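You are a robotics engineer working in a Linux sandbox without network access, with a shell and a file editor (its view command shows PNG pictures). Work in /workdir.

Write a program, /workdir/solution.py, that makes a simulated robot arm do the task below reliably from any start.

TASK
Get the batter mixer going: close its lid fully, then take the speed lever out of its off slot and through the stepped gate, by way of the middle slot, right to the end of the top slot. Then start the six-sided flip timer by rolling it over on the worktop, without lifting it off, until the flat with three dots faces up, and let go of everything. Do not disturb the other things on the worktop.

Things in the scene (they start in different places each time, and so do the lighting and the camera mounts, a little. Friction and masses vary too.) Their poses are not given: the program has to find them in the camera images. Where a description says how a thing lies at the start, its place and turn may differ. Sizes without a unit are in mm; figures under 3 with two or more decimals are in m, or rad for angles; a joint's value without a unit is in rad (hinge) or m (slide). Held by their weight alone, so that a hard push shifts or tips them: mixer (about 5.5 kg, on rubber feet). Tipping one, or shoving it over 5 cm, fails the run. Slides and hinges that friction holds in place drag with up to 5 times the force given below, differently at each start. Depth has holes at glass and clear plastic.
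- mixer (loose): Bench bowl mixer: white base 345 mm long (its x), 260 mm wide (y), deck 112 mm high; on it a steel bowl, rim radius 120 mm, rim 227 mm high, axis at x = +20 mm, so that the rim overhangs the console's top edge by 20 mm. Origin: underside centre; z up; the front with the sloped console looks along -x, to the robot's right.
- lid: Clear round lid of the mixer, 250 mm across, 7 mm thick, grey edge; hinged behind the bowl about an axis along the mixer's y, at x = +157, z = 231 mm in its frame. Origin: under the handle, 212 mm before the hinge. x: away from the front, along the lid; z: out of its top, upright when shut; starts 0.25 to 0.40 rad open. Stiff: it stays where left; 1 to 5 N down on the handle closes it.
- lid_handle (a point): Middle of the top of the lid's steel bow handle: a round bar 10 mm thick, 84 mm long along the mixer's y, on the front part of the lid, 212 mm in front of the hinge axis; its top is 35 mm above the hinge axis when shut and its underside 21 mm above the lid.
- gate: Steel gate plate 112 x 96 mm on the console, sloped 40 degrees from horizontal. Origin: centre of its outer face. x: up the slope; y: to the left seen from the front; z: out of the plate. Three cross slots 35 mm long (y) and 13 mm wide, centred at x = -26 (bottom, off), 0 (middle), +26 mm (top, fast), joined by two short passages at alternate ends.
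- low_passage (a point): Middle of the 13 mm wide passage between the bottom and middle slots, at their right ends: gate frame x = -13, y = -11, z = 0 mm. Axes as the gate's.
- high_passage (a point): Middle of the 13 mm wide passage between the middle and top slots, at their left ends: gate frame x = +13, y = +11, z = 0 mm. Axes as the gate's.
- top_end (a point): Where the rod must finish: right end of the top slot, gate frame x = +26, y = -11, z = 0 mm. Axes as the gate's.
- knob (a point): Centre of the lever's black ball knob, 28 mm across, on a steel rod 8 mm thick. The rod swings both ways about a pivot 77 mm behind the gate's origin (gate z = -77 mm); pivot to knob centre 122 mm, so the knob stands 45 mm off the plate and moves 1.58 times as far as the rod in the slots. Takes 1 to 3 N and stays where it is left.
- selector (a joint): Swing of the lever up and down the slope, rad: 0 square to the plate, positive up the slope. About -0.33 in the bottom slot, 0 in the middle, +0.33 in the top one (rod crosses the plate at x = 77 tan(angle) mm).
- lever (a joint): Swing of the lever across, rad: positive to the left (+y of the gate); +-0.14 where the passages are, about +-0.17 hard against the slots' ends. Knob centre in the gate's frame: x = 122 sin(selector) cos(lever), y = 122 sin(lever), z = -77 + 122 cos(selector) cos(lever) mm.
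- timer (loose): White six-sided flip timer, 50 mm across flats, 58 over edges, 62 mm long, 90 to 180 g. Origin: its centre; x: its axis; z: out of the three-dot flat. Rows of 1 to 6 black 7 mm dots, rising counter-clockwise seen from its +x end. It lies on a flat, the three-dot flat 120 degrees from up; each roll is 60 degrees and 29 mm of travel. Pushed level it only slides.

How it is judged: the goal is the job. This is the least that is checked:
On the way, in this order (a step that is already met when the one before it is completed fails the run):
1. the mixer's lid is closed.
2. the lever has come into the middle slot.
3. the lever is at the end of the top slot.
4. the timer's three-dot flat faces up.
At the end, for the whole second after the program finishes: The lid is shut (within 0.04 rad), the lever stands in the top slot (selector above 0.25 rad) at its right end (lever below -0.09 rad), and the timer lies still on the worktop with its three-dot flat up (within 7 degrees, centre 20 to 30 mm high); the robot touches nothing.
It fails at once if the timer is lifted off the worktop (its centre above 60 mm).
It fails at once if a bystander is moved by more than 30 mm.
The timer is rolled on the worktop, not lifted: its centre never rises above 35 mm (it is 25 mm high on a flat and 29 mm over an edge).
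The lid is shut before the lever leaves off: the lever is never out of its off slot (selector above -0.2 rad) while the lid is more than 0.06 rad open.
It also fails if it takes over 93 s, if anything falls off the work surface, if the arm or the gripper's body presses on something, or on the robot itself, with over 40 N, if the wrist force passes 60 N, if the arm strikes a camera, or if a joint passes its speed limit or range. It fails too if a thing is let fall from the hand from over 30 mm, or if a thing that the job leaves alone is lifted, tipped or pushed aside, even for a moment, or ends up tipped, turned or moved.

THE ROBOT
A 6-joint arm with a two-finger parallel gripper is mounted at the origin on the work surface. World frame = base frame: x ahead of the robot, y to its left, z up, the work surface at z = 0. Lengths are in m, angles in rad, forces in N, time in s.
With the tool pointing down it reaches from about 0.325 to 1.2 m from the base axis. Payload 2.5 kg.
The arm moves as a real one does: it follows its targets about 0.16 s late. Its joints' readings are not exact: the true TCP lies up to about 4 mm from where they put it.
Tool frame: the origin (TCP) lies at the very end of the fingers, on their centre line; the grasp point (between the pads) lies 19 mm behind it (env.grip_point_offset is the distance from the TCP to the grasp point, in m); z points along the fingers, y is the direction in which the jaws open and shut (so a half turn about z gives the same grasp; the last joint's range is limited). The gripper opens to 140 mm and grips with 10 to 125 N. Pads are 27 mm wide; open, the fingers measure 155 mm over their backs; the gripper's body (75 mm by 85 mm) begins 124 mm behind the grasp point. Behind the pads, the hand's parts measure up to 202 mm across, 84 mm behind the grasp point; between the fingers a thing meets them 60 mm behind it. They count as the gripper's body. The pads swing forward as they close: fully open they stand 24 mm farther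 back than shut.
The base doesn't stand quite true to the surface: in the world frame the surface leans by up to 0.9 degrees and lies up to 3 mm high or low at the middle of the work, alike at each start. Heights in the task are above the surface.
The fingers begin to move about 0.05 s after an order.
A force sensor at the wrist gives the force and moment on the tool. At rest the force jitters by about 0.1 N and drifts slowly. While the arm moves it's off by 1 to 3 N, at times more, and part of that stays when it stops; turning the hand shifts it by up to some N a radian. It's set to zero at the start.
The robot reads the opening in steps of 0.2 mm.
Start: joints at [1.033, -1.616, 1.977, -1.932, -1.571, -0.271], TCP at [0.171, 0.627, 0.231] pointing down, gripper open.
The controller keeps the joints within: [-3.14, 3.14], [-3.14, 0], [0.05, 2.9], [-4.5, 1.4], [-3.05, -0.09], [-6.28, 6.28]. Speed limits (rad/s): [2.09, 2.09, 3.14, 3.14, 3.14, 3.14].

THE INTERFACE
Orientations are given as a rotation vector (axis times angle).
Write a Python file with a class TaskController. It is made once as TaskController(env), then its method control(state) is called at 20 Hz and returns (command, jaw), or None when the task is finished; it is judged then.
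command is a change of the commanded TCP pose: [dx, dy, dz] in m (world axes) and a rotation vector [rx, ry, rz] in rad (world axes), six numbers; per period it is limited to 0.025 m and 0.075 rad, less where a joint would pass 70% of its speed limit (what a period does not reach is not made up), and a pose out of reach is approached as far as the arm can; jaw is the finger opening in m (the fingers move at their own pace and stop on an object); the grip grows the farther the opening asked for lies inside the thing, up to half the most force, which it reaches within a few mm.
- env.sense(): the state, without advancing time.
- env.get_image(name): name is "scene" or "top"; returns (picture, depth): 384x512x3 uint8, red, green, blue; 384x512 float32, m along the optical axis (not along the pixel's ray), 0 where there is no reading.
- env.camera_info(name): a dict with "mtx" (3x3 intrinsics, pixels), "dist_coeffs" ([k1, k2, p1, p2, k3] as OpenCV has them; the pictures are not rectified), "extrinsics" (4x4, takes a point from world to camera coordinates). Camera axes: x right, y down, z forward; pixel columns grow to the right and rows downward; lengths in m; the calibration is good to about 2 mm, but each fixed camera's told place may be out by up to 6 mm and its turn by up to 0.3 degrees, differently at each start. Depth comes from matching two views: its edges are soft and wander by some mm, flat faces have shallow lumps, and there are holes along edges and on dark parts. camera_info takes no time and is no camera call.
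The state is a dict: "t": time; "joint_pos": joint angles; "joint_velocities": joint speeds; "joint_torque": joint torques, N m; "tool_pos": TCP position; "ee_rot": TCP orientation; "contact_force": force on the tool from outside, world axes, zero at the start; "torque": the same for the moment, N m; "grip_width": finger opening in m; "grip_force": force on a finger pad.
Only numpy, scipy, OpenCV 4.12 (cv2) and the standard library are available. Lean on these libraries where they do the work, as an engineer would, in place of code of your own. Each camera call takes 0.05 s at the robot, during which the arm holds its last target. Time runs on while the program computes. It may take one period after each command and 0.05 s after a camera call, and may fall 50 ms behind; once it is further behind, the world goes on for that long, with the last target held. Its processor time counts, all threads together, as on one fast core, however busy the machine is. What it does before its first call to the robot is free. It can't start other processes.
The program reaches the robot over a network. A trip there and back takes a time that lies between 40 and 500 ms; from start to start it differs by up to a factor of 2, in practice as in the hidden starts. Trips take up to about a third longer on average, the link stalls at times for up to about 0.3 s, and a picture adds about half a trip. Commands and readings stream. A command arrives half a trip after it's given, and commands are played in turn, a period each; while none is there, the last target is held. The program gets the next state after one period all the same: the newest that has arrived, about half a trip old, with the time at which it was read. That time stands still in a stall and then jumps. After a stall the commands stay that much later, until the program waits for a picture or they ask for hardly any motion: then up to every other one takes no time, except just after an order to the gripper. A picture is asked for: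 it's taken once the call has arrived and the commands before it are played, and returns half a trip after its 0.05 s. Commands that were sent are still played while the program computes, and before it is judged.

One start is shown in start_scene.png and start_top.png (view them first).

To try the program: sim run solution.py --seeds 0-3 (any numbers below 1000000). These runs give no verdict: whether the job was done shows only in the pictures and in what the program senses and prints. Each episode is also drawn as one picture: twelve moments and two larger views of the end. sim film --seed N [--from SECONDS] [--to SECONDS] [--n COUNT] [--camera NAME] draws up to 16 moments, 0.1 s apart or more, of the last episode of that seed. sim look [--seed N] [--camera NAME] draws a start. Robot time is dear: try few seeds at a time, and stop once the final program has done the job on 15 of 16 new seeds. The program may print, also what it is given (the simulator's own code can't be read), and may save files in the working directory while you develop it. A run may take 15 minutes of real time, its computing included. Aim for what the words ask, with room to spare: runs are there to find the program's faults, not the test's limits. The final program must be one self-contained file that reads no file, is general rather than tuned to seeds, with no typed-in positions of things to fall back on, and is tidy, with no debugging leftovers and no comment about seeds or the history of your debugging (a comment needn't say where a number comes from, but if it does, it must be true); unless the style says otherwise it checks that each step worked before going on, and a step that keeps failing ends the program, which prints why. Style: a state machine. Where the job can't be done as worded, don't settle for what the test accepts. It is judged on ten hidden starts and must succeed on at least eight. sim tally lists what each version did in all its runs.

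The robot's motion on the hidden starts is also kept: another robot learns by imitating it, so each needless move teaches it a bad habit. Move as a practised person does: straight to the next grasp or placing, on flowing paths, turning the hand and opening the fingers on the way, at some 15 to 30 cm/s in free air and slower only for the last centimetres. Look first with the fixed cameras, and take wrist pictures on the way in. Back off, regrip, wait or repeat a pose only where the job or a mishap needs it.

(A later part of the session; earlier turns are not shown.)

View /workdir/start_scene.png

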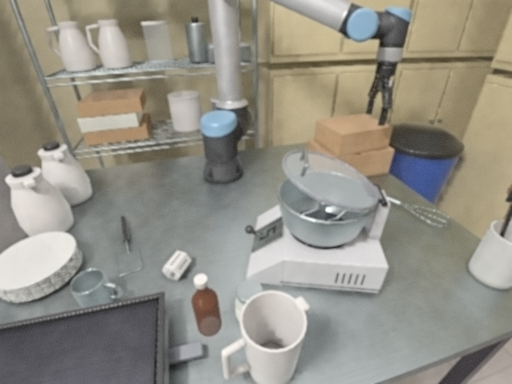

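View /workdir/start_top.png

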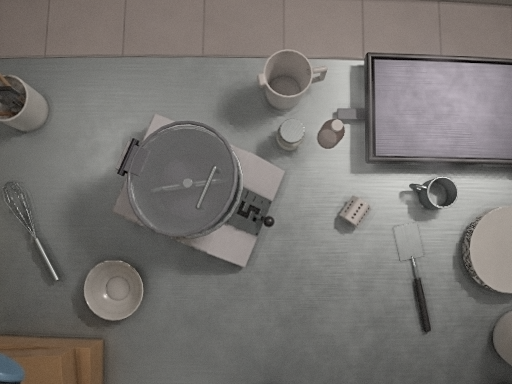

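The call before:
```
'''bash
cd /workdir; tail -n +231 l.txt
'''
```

```text
right2    29.82 [ 39.3 -28.6  21.8] [ 0.1  8.4  0.2] F [ 3.3  7.3  7.5] T [ 28.1   8.2   0.0] 26 26.4 14
right2    29.93 [ 39.2 -30.2  21.7] [ 0.1  8.3  0.3] F [ 2.5  7.3  5.3] T [ 28.1   9.8   0.1] 26 26.4 14
right2    30.02 [ 39.2 -31.8  21.5] [ 0.2  8.4  0.4] F [ 3.0  6.8  6.6] T [ 27.7   7.9   0.0] 26 26.4 14
rightcreep 30.12 [ 39.1 -33.0  21.4] [ 0.3  7.9  0.4] F [ 3.5  7.4  7.1] T [28.8  7.0 -0.1] 26 26.4 14
rightcreep 30.15 [ 39.1 -33.8  21.4] [ 0.2  8.3  0.4] F [ 3.5  6.9  7.9] T [27.3  6.0 -0.1] 26 26.4 14
rightcreep 30.15 [ 39.1 -34.6  21.4] [ 0.2  9.1  0.4] F [ 3.5  6.9  7.9] T [27.3  6.0 -0.1] 26 26.4 14
rightcreep 30.43 [ 39.1 -35.4  21.4] [ 0.2  5.4  0.0] F [ 3.9  6.1  7.2] T [25.7  4.2 -0.1] 26 26.4 14
rightcreep 30.52 [ 39.1 -36.2  21.4] [ 0.1  4.8 -0.1] F [ 4.1  6.1  7.8] T [25.2  3.4 -0.1] 26 26.4 14
rightcreep 30.63 [ 39.1 -37.0  21.4] [ 0.1  4.3 -0.1] F [ 4.1  8.4  7.9] T [32.6  3.0 -0.1] 26 26.4 14
rightcreep 30.73 [ 39.1 -37.8  21.4] [ 0.1  4.5 -0.2] F [  5.3  12.4  11.5] T [46.5 -0.3  0.5] 26 26.4 14
rightcreep 30.82 [ 39.1 -38.6  21.4] [ 0.1  4.7 -0.3] F [  6.6  17.0  17.3] T [63.0 -5.0  1.1] 26 26.4 15
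rightcreep 30.93 [ 39.1 -39.0  21.4] [ 0.1  4.5 -0.4] F [  7.1  22.7  22.2] T [82.8 -8.1  1.8] 26 26.4 16
rightcreep 31.02 [ 39.1 -39.0  21.4] [ 0.2  3.9 -0.5] F [  7.8  28.1  27.4] T [102.3 -12.2   2.6] 26 26.4 17
rightcreep 31.13 [ 39.1 -39.0  21.4] [ 0.2  3.1 -0.5] F [  9.1  24.5  21.5] T [ 89.5 -15.1   2.3] 26 26.4 16
rightcreep 31.23 [ 39.1 -39.0  21.4] [ 0.3  2.4 -0.5] F [  9.7  24.4  20.5] T [ 89.9 -17.0   2.3] 26 26.4 16
rightcreep 31.32 [ 39.1 -39.0  21.4] [ 0.3  1.8 -0.6] F [  9.9  24.3  19.5] T [ 88.8 -18.2   2.2] 26 26.4 16
back      31.43 [ 39.1 -38.4  21.4] [ 0.3  0.9 -0.6] F [  9.9  25.7  21.2] T [ 93.7 -18.6   2.4] 26 26.4 16
back      31.52 [ 39.1 -37.2  21.4] [ 0.3 -0.3 -0.6] F [ 10.0  26.3  21.5] T [ 95.5 -18.9   2.4] 26 26.4 17
open      31.57 [ 39.1 -37.2  21.4] [ 0.3 -0.3 -0.6] F [  9.9  26.0  21.5] T [ 94.3 -18.8   2.4] 60 26.4 17
open      31.62 [ 39.1 -37.2  21.4] [ 0.3 -0.2 -0.6] F [  9.8  24.2  20.0] T [ 87.5 -17.5   2.2] 60 26.4 16
open      31.73 [ 39.1 -37.2  21.4] [ 0.2  0.2 -0.5] F [ 1.4  2.5  0.9] T [  8.6  12.8   0.2] 60 28.8 1
open      31.82 [ 39.1 -37.2  21.4] [ 0.0 -0.2 -0.0] F [ 1.0 -0.3  1.5] T [-0.1 15.8 -0.0] 60 50.9 0
open      31.82 [ 39.1 -37.2  21.4] [ 0.0 -0.2 -0.0] F [ 1.0 -0.3  1.5] T [-0.1 15.8 -0.0] 60 50.9 0
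open      32.02 [ 39.1 -37.2  21.4] [ 0.0 -0.0  0.0] F [ 0.9 -0.3  1.4] T [-0.1 15.9 -0.0] 60 60.1 0
go        32.23 [ 39.1 -37.2  24.0] [ 0.1  0.0 -2.5] F [ 0.9 -0.2  1.3] T [-0.1 15.9 -0.1] 85 60.1 0
go        32.83 [ 32.4 -38.7  74.8] [  6.0   1.5 -35.6] F [ 0.7 -0.4  1.1] T [-0.0 15.8  0.1] 85 85.0 0
go        33.42 [-11.0 -51.7 130.3] [ 28.0   8.2 -32.6] F [ 0.9  0.1  1.5] T [-0.6 14.6  0.6] 85 85.0 0
go        34.02 [-70.6 -69.6 185.8] [ 36.1  10.8 -32.8] F [ 0.4  0.6  2.1] T [-1.4 11.0  1.4] 85 85.0 0
go        34.62 [-137.8  -86.2  229.6] [ 41.2   9.4 -23.8] F [-0.1  1.5  1.2] T [-1.4  6.3  1.2] 85 85.0 0
go        35.23 [-197.4  -88.0  213.9] [37.8 -1.5 19.6] F [-0.6  1.1  1.3] T [ 0.9  0.9 -0.9] 85 85.0 0
go        35.83 [-238.3  -87.3  164.6] [ 27.2   0.8  31.0] F [-0.8  2.0 -0.6] T [ 6.0 -4.1 -5.3] 85 85.0 0
go        36.42 [-265.8 -101.7  145.3] [ 14.0   7.8   9.3] F [-2.0  2.2 -0.5] T [ 7.9 -5.8 -7.1] 85 85.0 0
grip2     36.98 [-5.5  0.0 -9.5] [ 0.1  0.0  0.1] F [ 0.5  1.1 -0.8] T [  0.4 -11.7  -0.2] 85 85.0 0
grip2     37.03 [-5.5  0.0 -9.5] [ 0.0  0.0  0.0] F [ 0.3  1.4 -1.2] T [  0.6 -11.8  -0.2] 83 85.0 0
grip2     37.13 [-5.5  0.0 -9.5] [ 0.0  0.0  0.0] F [ 0.3  1.4 -1.0] T [  0.4 -11.7  -0.0] 79 85.0 0
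grip2     37.23 [-5.5  0.0 -9.5] [ 0.0  0.0  0.0] F [ 0.5  1.4 -0.8] T [  0.4 -11.6  -0.2] 75 81.2 0
grip2     37.33 [-5.5  0.0 -9.5] [ 0.0  0.0 -0.0] F [ 0.2  1.5 -0.9] T [  0.5 -11.8  -0.2] 71 77.1 0
grip2     37.42 [-5.5  0.0 -9.5] [ 0.0  0.0  0.0] F [ 0.3  1.4 -0.8] T [  0.5 -11.8  -0.2] 67 73.1 0
grip2     37.52 [-5.5  0.0 -9.5] [ 0.0  0.0  0.0] F [ 0.3  1.5 -0.8] T [  0.4 -11.8  -0.2] 63 69.0 0
grip2     37.63 [-5.5  0.0 -9.5] [ 0.0  0.0  0.0] F [ 0.1  1.4 -0.8] T [  0.4 -11.9  -0.2] 59 65.0 0
grip2     37.73 [-5.5  0.0 -9.5] [-0.1 -0.0  0.1] F [ 1.0  1.6  1.5] T [  0.7 -10.4  -0.2] 59 61.6 15
grip2     37.83 [-5.5  0.0 -9.5] [-0.3 -0.1  0.3] F [ 1.2  1.8  3.4] T [ 2.1 -7.7 -0.8] 59 60.7 46
grip2     37.93 [-5.5  0.0 -9.5] [-0.3 -0.1  0.3] F [ 1.2  1.9  3.5] T [ 1.9 -7.6 -0.7] 59 60.7 46
grip2     38.02 [-5.5  0.0 -9.5] [-0.2 -0.1  0.3] F [ 1.4  1.9  3.7] T [ 1.9 -7.6 -0.7] 59 60.7 46
grip2     38.12 [-5.5  0.0 -9.5] [-0.2 -0.1  0.3] F [ 1.1  2.0  3.8] T [ 2.0 -7.6 -0.5] 59 60.7 46
grip2     38.23 [-5.5  0.0 -9.5] [-0.3 -0.1  0.3] F [ 1.3  2.0  3.7] T [ 2.0 -7.5 -0.7] 59 60.7 46
grip2     38.33 [-5.5  0.0 -9.5] [-0.3 -0.1  0.3] F [ 1.3  1.7  3.7] T [ 2.0 -7.6 -0.7] 59 60.7 46
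grip2     38.42 [-5.5  0.0 -9.5] [-0.3 -0.1  0.3] F [ 1.3  1.7  3.7] T [ 2.0 -7.6 -0.7] 59 60.7 46
grip2     38.52 [-5.5  0.0 -9.5] [-0.2 -0.1  0.3] F [ 1.2  1.7  3.7] T [ 1.9 -7.5 -0.7] 59 60.7 46
grip2     38.62 [-5.5  0.0 -9.5] [-0.2 -0.1  0.3] F [ 1.2  1.8  3.7] T [ 2.0 -7.6 -0.7] 59 60.7 46
down      38.67 [-5.5  0.0 -9.7] [-0.3 -0.1  0.4] F [ 1.3  1.8  3.7] T [ 2.1 -7.6 -0.7] 59 60.7 46
down      38.73 [-5.5  0.0 -9.8] [-0.3 -0.1  0.6] F [ 1.2  1.7  3.7] T [ 2.0 -7.6 -0.7] 59 60.7 46
down      38.83 [ -5.5   0.0 -10.1] [-0.3 -0.1  0.9] F [ 1.8  2.1  5.1] T [ 2.9 -7.2 -1.0] 59 60.7 46
down      38.92 [ -5.5   0.0 -10.4] [-0.4 -0.1  1.1] F [ 2.4  2.3  7.8] T [ 4.2 -4.4 -1.7] 59 60.7 46
down      39.02 [ -5.5   0.0 -10.7] [-0.6 -0.2  1.4] F [  3.3   2.6  11.5] T [ 6.1 -0.5 -2.4] 59 60.7 47
down      39.12 [ -5.5   0.0 -10.9] [-0.8 -0.3  1.5] F [  4.6   3.1  15.3] T [ 7.9  3.3 -3.1] 59 60.7 47
down      39.23 [ -5.5   0.0 -10.9] [-1.1 -0.4  1.5] F [  5.4   3.7  19.1] T [ 9.9  7.4 -3.9] 59 60.7 47
down      39.33 [ -5.5   0.0 -10.9] [-1.3 -0.4  1.5] F [  5.5   3.8  21.3] T [11.0  9.6 -4.3] 59 60.7 48
down      39.42 [ -5.5   0.0 -10.9] [-1.3 -0.5  1.5] F [  5.4   3.9  21.9] T [11.4 10.2 -4.4] 59 60.7 48
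down      39.52 [ -5.5   0.0 -10.9] [-1.3 -0.5  1.5] F [  6.0   4.1  22.5] T [12.0  9.8 -4.6] 59 60.7 48
down      39.62 [ -5.5   0.0 -10.9] [-1.3 -0.5  1.5] F [  6.0   3.9  22.5] T [12.0  9.8 -4.7] 59 60.7 48
upp       39.67 [ -5.5   0.0 -10.7] [-1.3 -0.5  1.3] F [  6.1   4.0  22.6] T [12.0  9.8 -4.8] 59 60.7 48
upp       39.73 [ -5.5   0.0 -10.6] [-1.3 -0.5  1.2] F [  6.0   3.9  22.5] T [12.1  9.8 -4.8] 59 60.7 48
upp       39.83 [ -5.5   0.0 -10.3] [-1.3 -0.5  0.9] F [  5.0   3.7  21.0] T [10.8 10.1 -4.2] 59 60.7 48
upp       39.92 [ -5.5   0.0 -10.0] [-1.3 -0.5  0.6] F [  0.9   2.3  14.0] T [ 5.7 11.6 -1.8] 59 60.7 47
upp       40.02 [-5.5  0.0 -9.7] [-1.1 -0.4  0.4] F [-1.2  1.2  7.9] T [ 1.0  9.4  0.5] 59 60.7 46
upp       40.12 [-5.5  0.0 -9.4] [-0.9 -0.4  0.1] F [-0.6  1.1  5.3] T [-0.1  3.6  0.9] 59 60.7 46
roll      40.23 [-5.5  0.0 -9.2] [-0.6 -0.3 -0.0] F [-0.4  1.2  2.9] T [-0.2 -1.9  0.7] 59 60.7 46
roll      40.33 [-5.9  0.0 -9.2] [ 0.1 -0.2 -0.0] F [-0.1  1.4  0.4] T [ 0.1 -7.5  0.3] 59 60.7 46
roll      40.42 [-6.3 -0.0 -9.2] [ 0.7 -0.1 -0.1] F [ 1.1  1.0  0.5] T [-1.4 -8.7  0.8] 59 60.7 46
roll      40.52 [-6.8  0.0 -9.0] [ 0.9 -0.1 -0.2] F [ 2.4  2.1  4.9] T [ 2.1 -6.6 -1.1] 59 60.7 47
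roll      40.62 [-7.2  0.0 -8.7] [ 0.8 -0.2 -0.3] F [ 2.5  2.2  5.9] T [ 2.7 -5.0 -1.5] 59 60.7 47
roll      40.73 [-7.6 -0.0 -8.4] [ 0.6 -0.2 -0.4] F [ 2.5  2.7  6.3] T [ 2.8 -4.8 -1.3] 59 60.7 47
roll      40.83 [-8.1  0.0 -8.2] [ 0.6 -0.2 -0.4] F [ 2.2  2.2  5.1] T [ 1.9 -4.5 -0.9] 59 60.7 47
roll      40.92 [-8.5 -0.0 -8.1] [ 0.6 -0.2 -0.3] F [-0.0  1.8  2.0] T [-0.5 -1.8  0.2] 59 60.7 46
roll      41.02 [-9.0  0.0 -8.1] [ 0.7 -0.2 -0.1] F [ 0.2  1.2  1.7] T [-0.9 -2.2  0.1] 59 60.7 46
roll      41.12 [-9.4 -0.0 -8.0] [ 0.7 -0.2  0.1] F [ 0.4  1.5  2.8] T [-0.7 -1.4  0.1] 59 60.7 46
roll      41.23 [-9.9 -0.0 -7.9] [ 0.6 -0.2  0.1] F [ 1.8  1.9  6.2] T [ 1.6 -3.4 -0.5] 59 60.7 47
roll      41.33 [-10.3  -0.0  -7.5] [ 0.5 -0.2 -0.2] F [ 2.7  2.1  8.7] T [ 3.0 -3.9 -1.0] 59 60.7 47
roll      41.42 [-10.8  -0.0  -7.1] [ 0.5 -0.3 -0.4] F [ 2.5  1.9  7.8] T [ 2.9 -3.7 -0.9] 59 60.7 47
roll      41.53 [-11.3   0.0  -7.0] [ 0.5 -0.2 -0.2] F [-0.2  1.4  3.1] T [-1.0  1.4  0.2] 59 60.7 47
roll      41.62 [-11.7  -0.0  -7.1] [ 0.7 -0.2 -0.0] F [-0.2  1.5  1.8] T [-0.7  0.1 -0.0] 59 60.7 46
roll      41.73 [-12.2  -0.0  -7.2] [ 0.8 -0.2  0.2] F [ 0.0  1.7  1.9] T [-0.7  0.2 -0.0] 59 60.7 46
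roll      41.83 [-12.7   0.0  -7.2] [ 0.7 -0.2  0.3] F [ 0.5  2.3  4.1] T [ 0.5 -0.2 -0.3] 59 60.7 46
roll      41.92 [-13.1   0.0  -7.0] [ 0.7 -0.2  0.1] F [ 1.2  2.6  7.6] T [ 3.0 -2.8 -0.5] 59 60.7 47
roll      42.02 [-13.6   0.0  -6.7] [ 0.6 -0.2 -0.1] F [ 2.7  2.9  8.8] T [ 4.6 -5.0 -0.5] 59 60.7 47
roll      42.12 [-14.1   0.0  -6.5] [ 0.6 -0.2 -0.2] F [ 1.1  2.5  7.0] T [ 2.8 -1.3 -0.3] 59 60.7 47
roll      42.23 [-14.6  -0.0  -6.5] [ 0.7 -0.2 -0.0] F [-0.1  1.1  3.2] T [-0.4  2.7 -0.1] 59 60.7 46
roll      42.33 [-15.0  -0.0  -6.6] [ 0.8 -0.1  0.2] F [-0.2  1.8  2.3] T [-0.3  2.1 -0.0] 59 60.7 46
roll      42.42 [-15.5   0.0  -6.7] [ 0.9 -0.1  0.4] F [ 0.1  1.5  2.2] T [-0.4  2.9 -0.1] 59 60.7 46
roll      42.52 [-16.0  -0.0  -6.8] [ 0.9 -0.1  0.4] F [ 0.4  1.9  3.9] T [ 0.5  2.3 -0.1] 59 60.7 46
roll      42.63 [-16.5   0.0  -6.8] [ 0.7 -0.1  0.3] F [ 0.9  2.5  6.8] T [ 2.9 -0.9  0.1] 59 60.7 47
roll      42.73 [-16.9  -0.0  -6.6] [ 0.7 -0.1  0.2] F [ 1.3  2.9  8.3] T [ 4.1 -2.3  0.4] 59 60.7 47
roll      42.83 [-17.4   0.0  -6.5] [ 0.7 -0.1  0.0] F [ 0.8  2.0  7.0] T [ 3.3  0.1  0.4] 59 60.7 47
roll      42.93 [-17.9   0.0  -6.6] [ 0.7 -0.1  0.1] F [ 0.2  2.0  3.4] T [ 0.4  5.0  0.0] 59 60.7 46
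roll      43.02 [-18.3  -0.0  -6.8] [ 0.9 -0.1  0.3] F [ 0.4  1.5  2.0] T [-0.3  4.7 -0.2] 59 60.7 46
roll      43.12 [-18.8  -0.0  -7.0] [ 1.0 -0.1  0.5] F [ 0.7  1.4  1.8] T [-0.3  5.4 -0.1] 59 60.7 46
roll      43.23 [-19.3   0.0  -7.2] [ 1.0 -0.1  0.6] F [ 0.4  2.1  3.8] T [ 0.8  4.6  0.2] 59 60.7 46
roll      43.33 [-19.7  -0.0  -7.3] [ 0.9 -0.1  0.6] F [ 0.6  2.3  6.0] T [ 2.4  1.6  0.7] 59 60.7 47
roll      43.42 [-20.2   0.0  -7.3] [ 0.8 -0.1  0.4] F [ 0.8  3.2  7.7] T [ 3.9 -0.9  1.3] 59 60.7 47
roll      43.52 [-20.6   0.0  -7.2] [ 0.8 -0.1  0.3] F [ 0.7  3.1  7.5] T [ 3.8  0.4  1.3] 59 60.7 47
roll      43.62 [-21.1   0.0  -7.3] [ 0.7 -0.1  0.3] F [ 0.0  2.6  5.3] T [ 2.7  5.3  0.9] 59 60.7 47
roll      43.72 [-21.5   0.0  -7.5] [ 0.9 -0.1  0.4] F [ 0.3  2.2  2.9] T [ 0.1  7.2  0.1] 59 60.7 46
roll      43.83 [-21.9  -0.0  -7.8] [ 0.9 -0.1  0.6] F [ 0.1  1.5  2.2] T [-0.1  8.3 -0.1] 59 60.7 46
roll      43.88 [-22.4   0.0  -8.1] [ 1.2 -0.1  0.9] F [-0.4  1.6  2.3] T [ 0.0  8.6 -0.1] 59 60.7 46
roll      44.02 [-22.8  -0.0  -8.4] [ 0.8 -0.1  0.9] F [-0.2  2.1  5.5] T [ 0.8  3.5  0.8] 59 60.7 46
roll      44.12 [-23.2  -0.0  -8.5] [ 1.0 -0.1  0.9] F [ 0.1  2.4  6.2] T [ 1.9  3.4  1.3] 59 60.7 47
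rollhold  44.23 [-23.4  -0.0  -8.5] [ 0.9 -0.1  0.8] F [-0.5  2.7  7.5] T [ 3.2  3.8  2.0] 59 60.7 47
rollhold  44.33 [-23.4  -0.0  -8.5] [ 0.5 -0.1  0.6] F [ 0.1  3.6  8.3] T [ 3.9  1.2  2.6] 59 60.7 47
rollhold  44.42 [-23.4  -0.0  -8.5] [ 0.0 -0.1  0.4] F [ 0.0  3.1  8.4] T [ 3.4  1.5  2.6] 59 60.7 47
rollhold  44.52 [-23.4  -0.0  -8.5] [-0.3 -0.0  0.3] F [-0.2  2.8  9.6] T [ 2.8 -2.7  2.8] 59 60.7 47
rollhold  44.63 [-23.4  -0.0  -8.5] [-0.4 -0.0  0.3] F [-0.2  3.8 10.7] T [ 3.6 -3.6  3.4] 59 60.7 47
rollhold  44.73 [-23.4  -0.0  -8.5] [-0.4 -0.0  0.3] F [  0.1   3.7  10.1] T [ 3.6 -1.9  3.2] 59 60.7 47
open2     44.78 [-23.4  -0.0  -8.5] [-0.4 -0.0  0.3] F [ 0.3  3.6  9.9] T [ 3.9 -1.0  3.2] 85 60.7 47
open2     44.82 [-23.4  -0.0  -8.5] [-0.4 -0.1  0.3] F [-0.1  3.6  9.8] T [ 3.8 -0.3  3.1] 85 60.7 47
open2     44.92 [-23.4  -0.0  -8.5] [-0.3 -0.0  0.2] F [ 1.0  1.7  1.0] T [  0.9  11.7   0.3] 85 68.6 0
open2     45.02 [-23.4  -0.0  -8.5] [-0.0  0.0  0.0] F [ 0.5  1.6  0.9] T [  0.8  11.9   0.2] 85 84.8 0
open2     45.13 [-23.4  -0.0  -8.5] [-0.0  0.0  0.0] F [ 0.5  1.7  0.9] T [  0.8  11.9   0.2] 85 85.0 0
open2     45.22 [-23.4  -0.0  -8.5] [ 0.0  0.0  0.0] F [ 0.6  1.7  0.9] T [  0.7  11.8   0.3] 85 85.0 0
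open2     45.33 [-23.7  -0.0  -8.0] [ 0.3  0.0 -0.6] F [ 0.5  1.8  0.8] T [  0.8  11.9   0.2] 85 85.0 0
open2     45.43 [-26.2   0.0  -3.7] [ 2.8  0.0 -4.8] F [ 0.5  1.9  0.7] T [  0.8  11.9   0.2] 85 85.0 0
open2     45.52 [-30.6   0.0   3.9] [  7.0   0.0 -11.9] F [ 0.6  1.6  0.5] T [  0.7  12.0   0.2] 85 85.0 0
open2     45.56 [-36.4   0.0  13.9] [ 12.5   0.0 -21.4] F [ 0.7  2.2  0.6] T [  0.8  11.8   0.2] 85 85.0 0
open2     45.73 [-43.1   0.0  25.6] [ 15.1  -0.0 -26.0] F [ 0.4  1.8  1.7] T [  0.7  11.9   0.3] 85 85.0 0
open2     45.82 [-50.2   0.0  37.9] [ 19.7   0.0 -34.1] F [ 1.4  1.8  0.2] T [  0.7  11.6   0.1] 85 85.0 0
open2     45.92 [-57.2   0.0  49.9] [ 21.8   0.0 -37.6] F [ 1.2  2.2  0.1] T [  0.7  12.0   0.2] 85 85.0 0
open2     46.02 [-63.5  -0.0  60.9] [ 22.0  -0.0 -38.1] F [ 0.3  1.7  0.7] T [  0.8  11.9   0.3] 85 85.0 0
open2     46.12 [-68.6   0.0  69.8] [ 20.8  -0.0 -36.3] F [ 0.5  2.3  1.2] T [  0.8  11.8   0.2] 85 85.0 0
open2     46.23 [-72.1   0.0  75.9] [ 16.8  -0.0 -29.5] F [ 0.4  1.8  1.7] T [  0.7  11.8   0.3] 85 85.0 0
open2     46.33 [-73.4   0.0  78.1] [ 11.8  -0.1 -20.7] F [ 0.7  1.4  0.5] T [  0.8  11.9   0.3] 85 85.0 0
open2     46.42 [-73.4   0.0  78.1] [  6.4  -0.0 -11.5] F [ 1.0  0.8  0.3] T [  0.8  11.8   0.3] 85 85.0 0
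open2     46.52 [-73.4   0.0  78.1] [ 2.6 -0.1 -4.9] F [ 0.2  1.2  1.0] T [  0.7  11.9   0.2] 85 85.0 0
open2     46.63 [-73.4   0.0  78.1] [ 0.7 -0.0 -1.4] F [ 0.3  1.5  1.5] T [  0.7  11.8   0.2] 85 85.0 0
open2     46.73 [-73.4   0.0  78.1] [ 0.2 -0.0 -0.5] F [ 0.9  1.8  0.8] T [  0.8  11.8   0.2] 85 85.0 0
open2     46.82 [-73.4   0.0  78.1] [ 0.1 -0.0 -0.2] F [ 0.6  1.5  1.0] T [  0.7  11.9   0.3] 85 85.0 0
```

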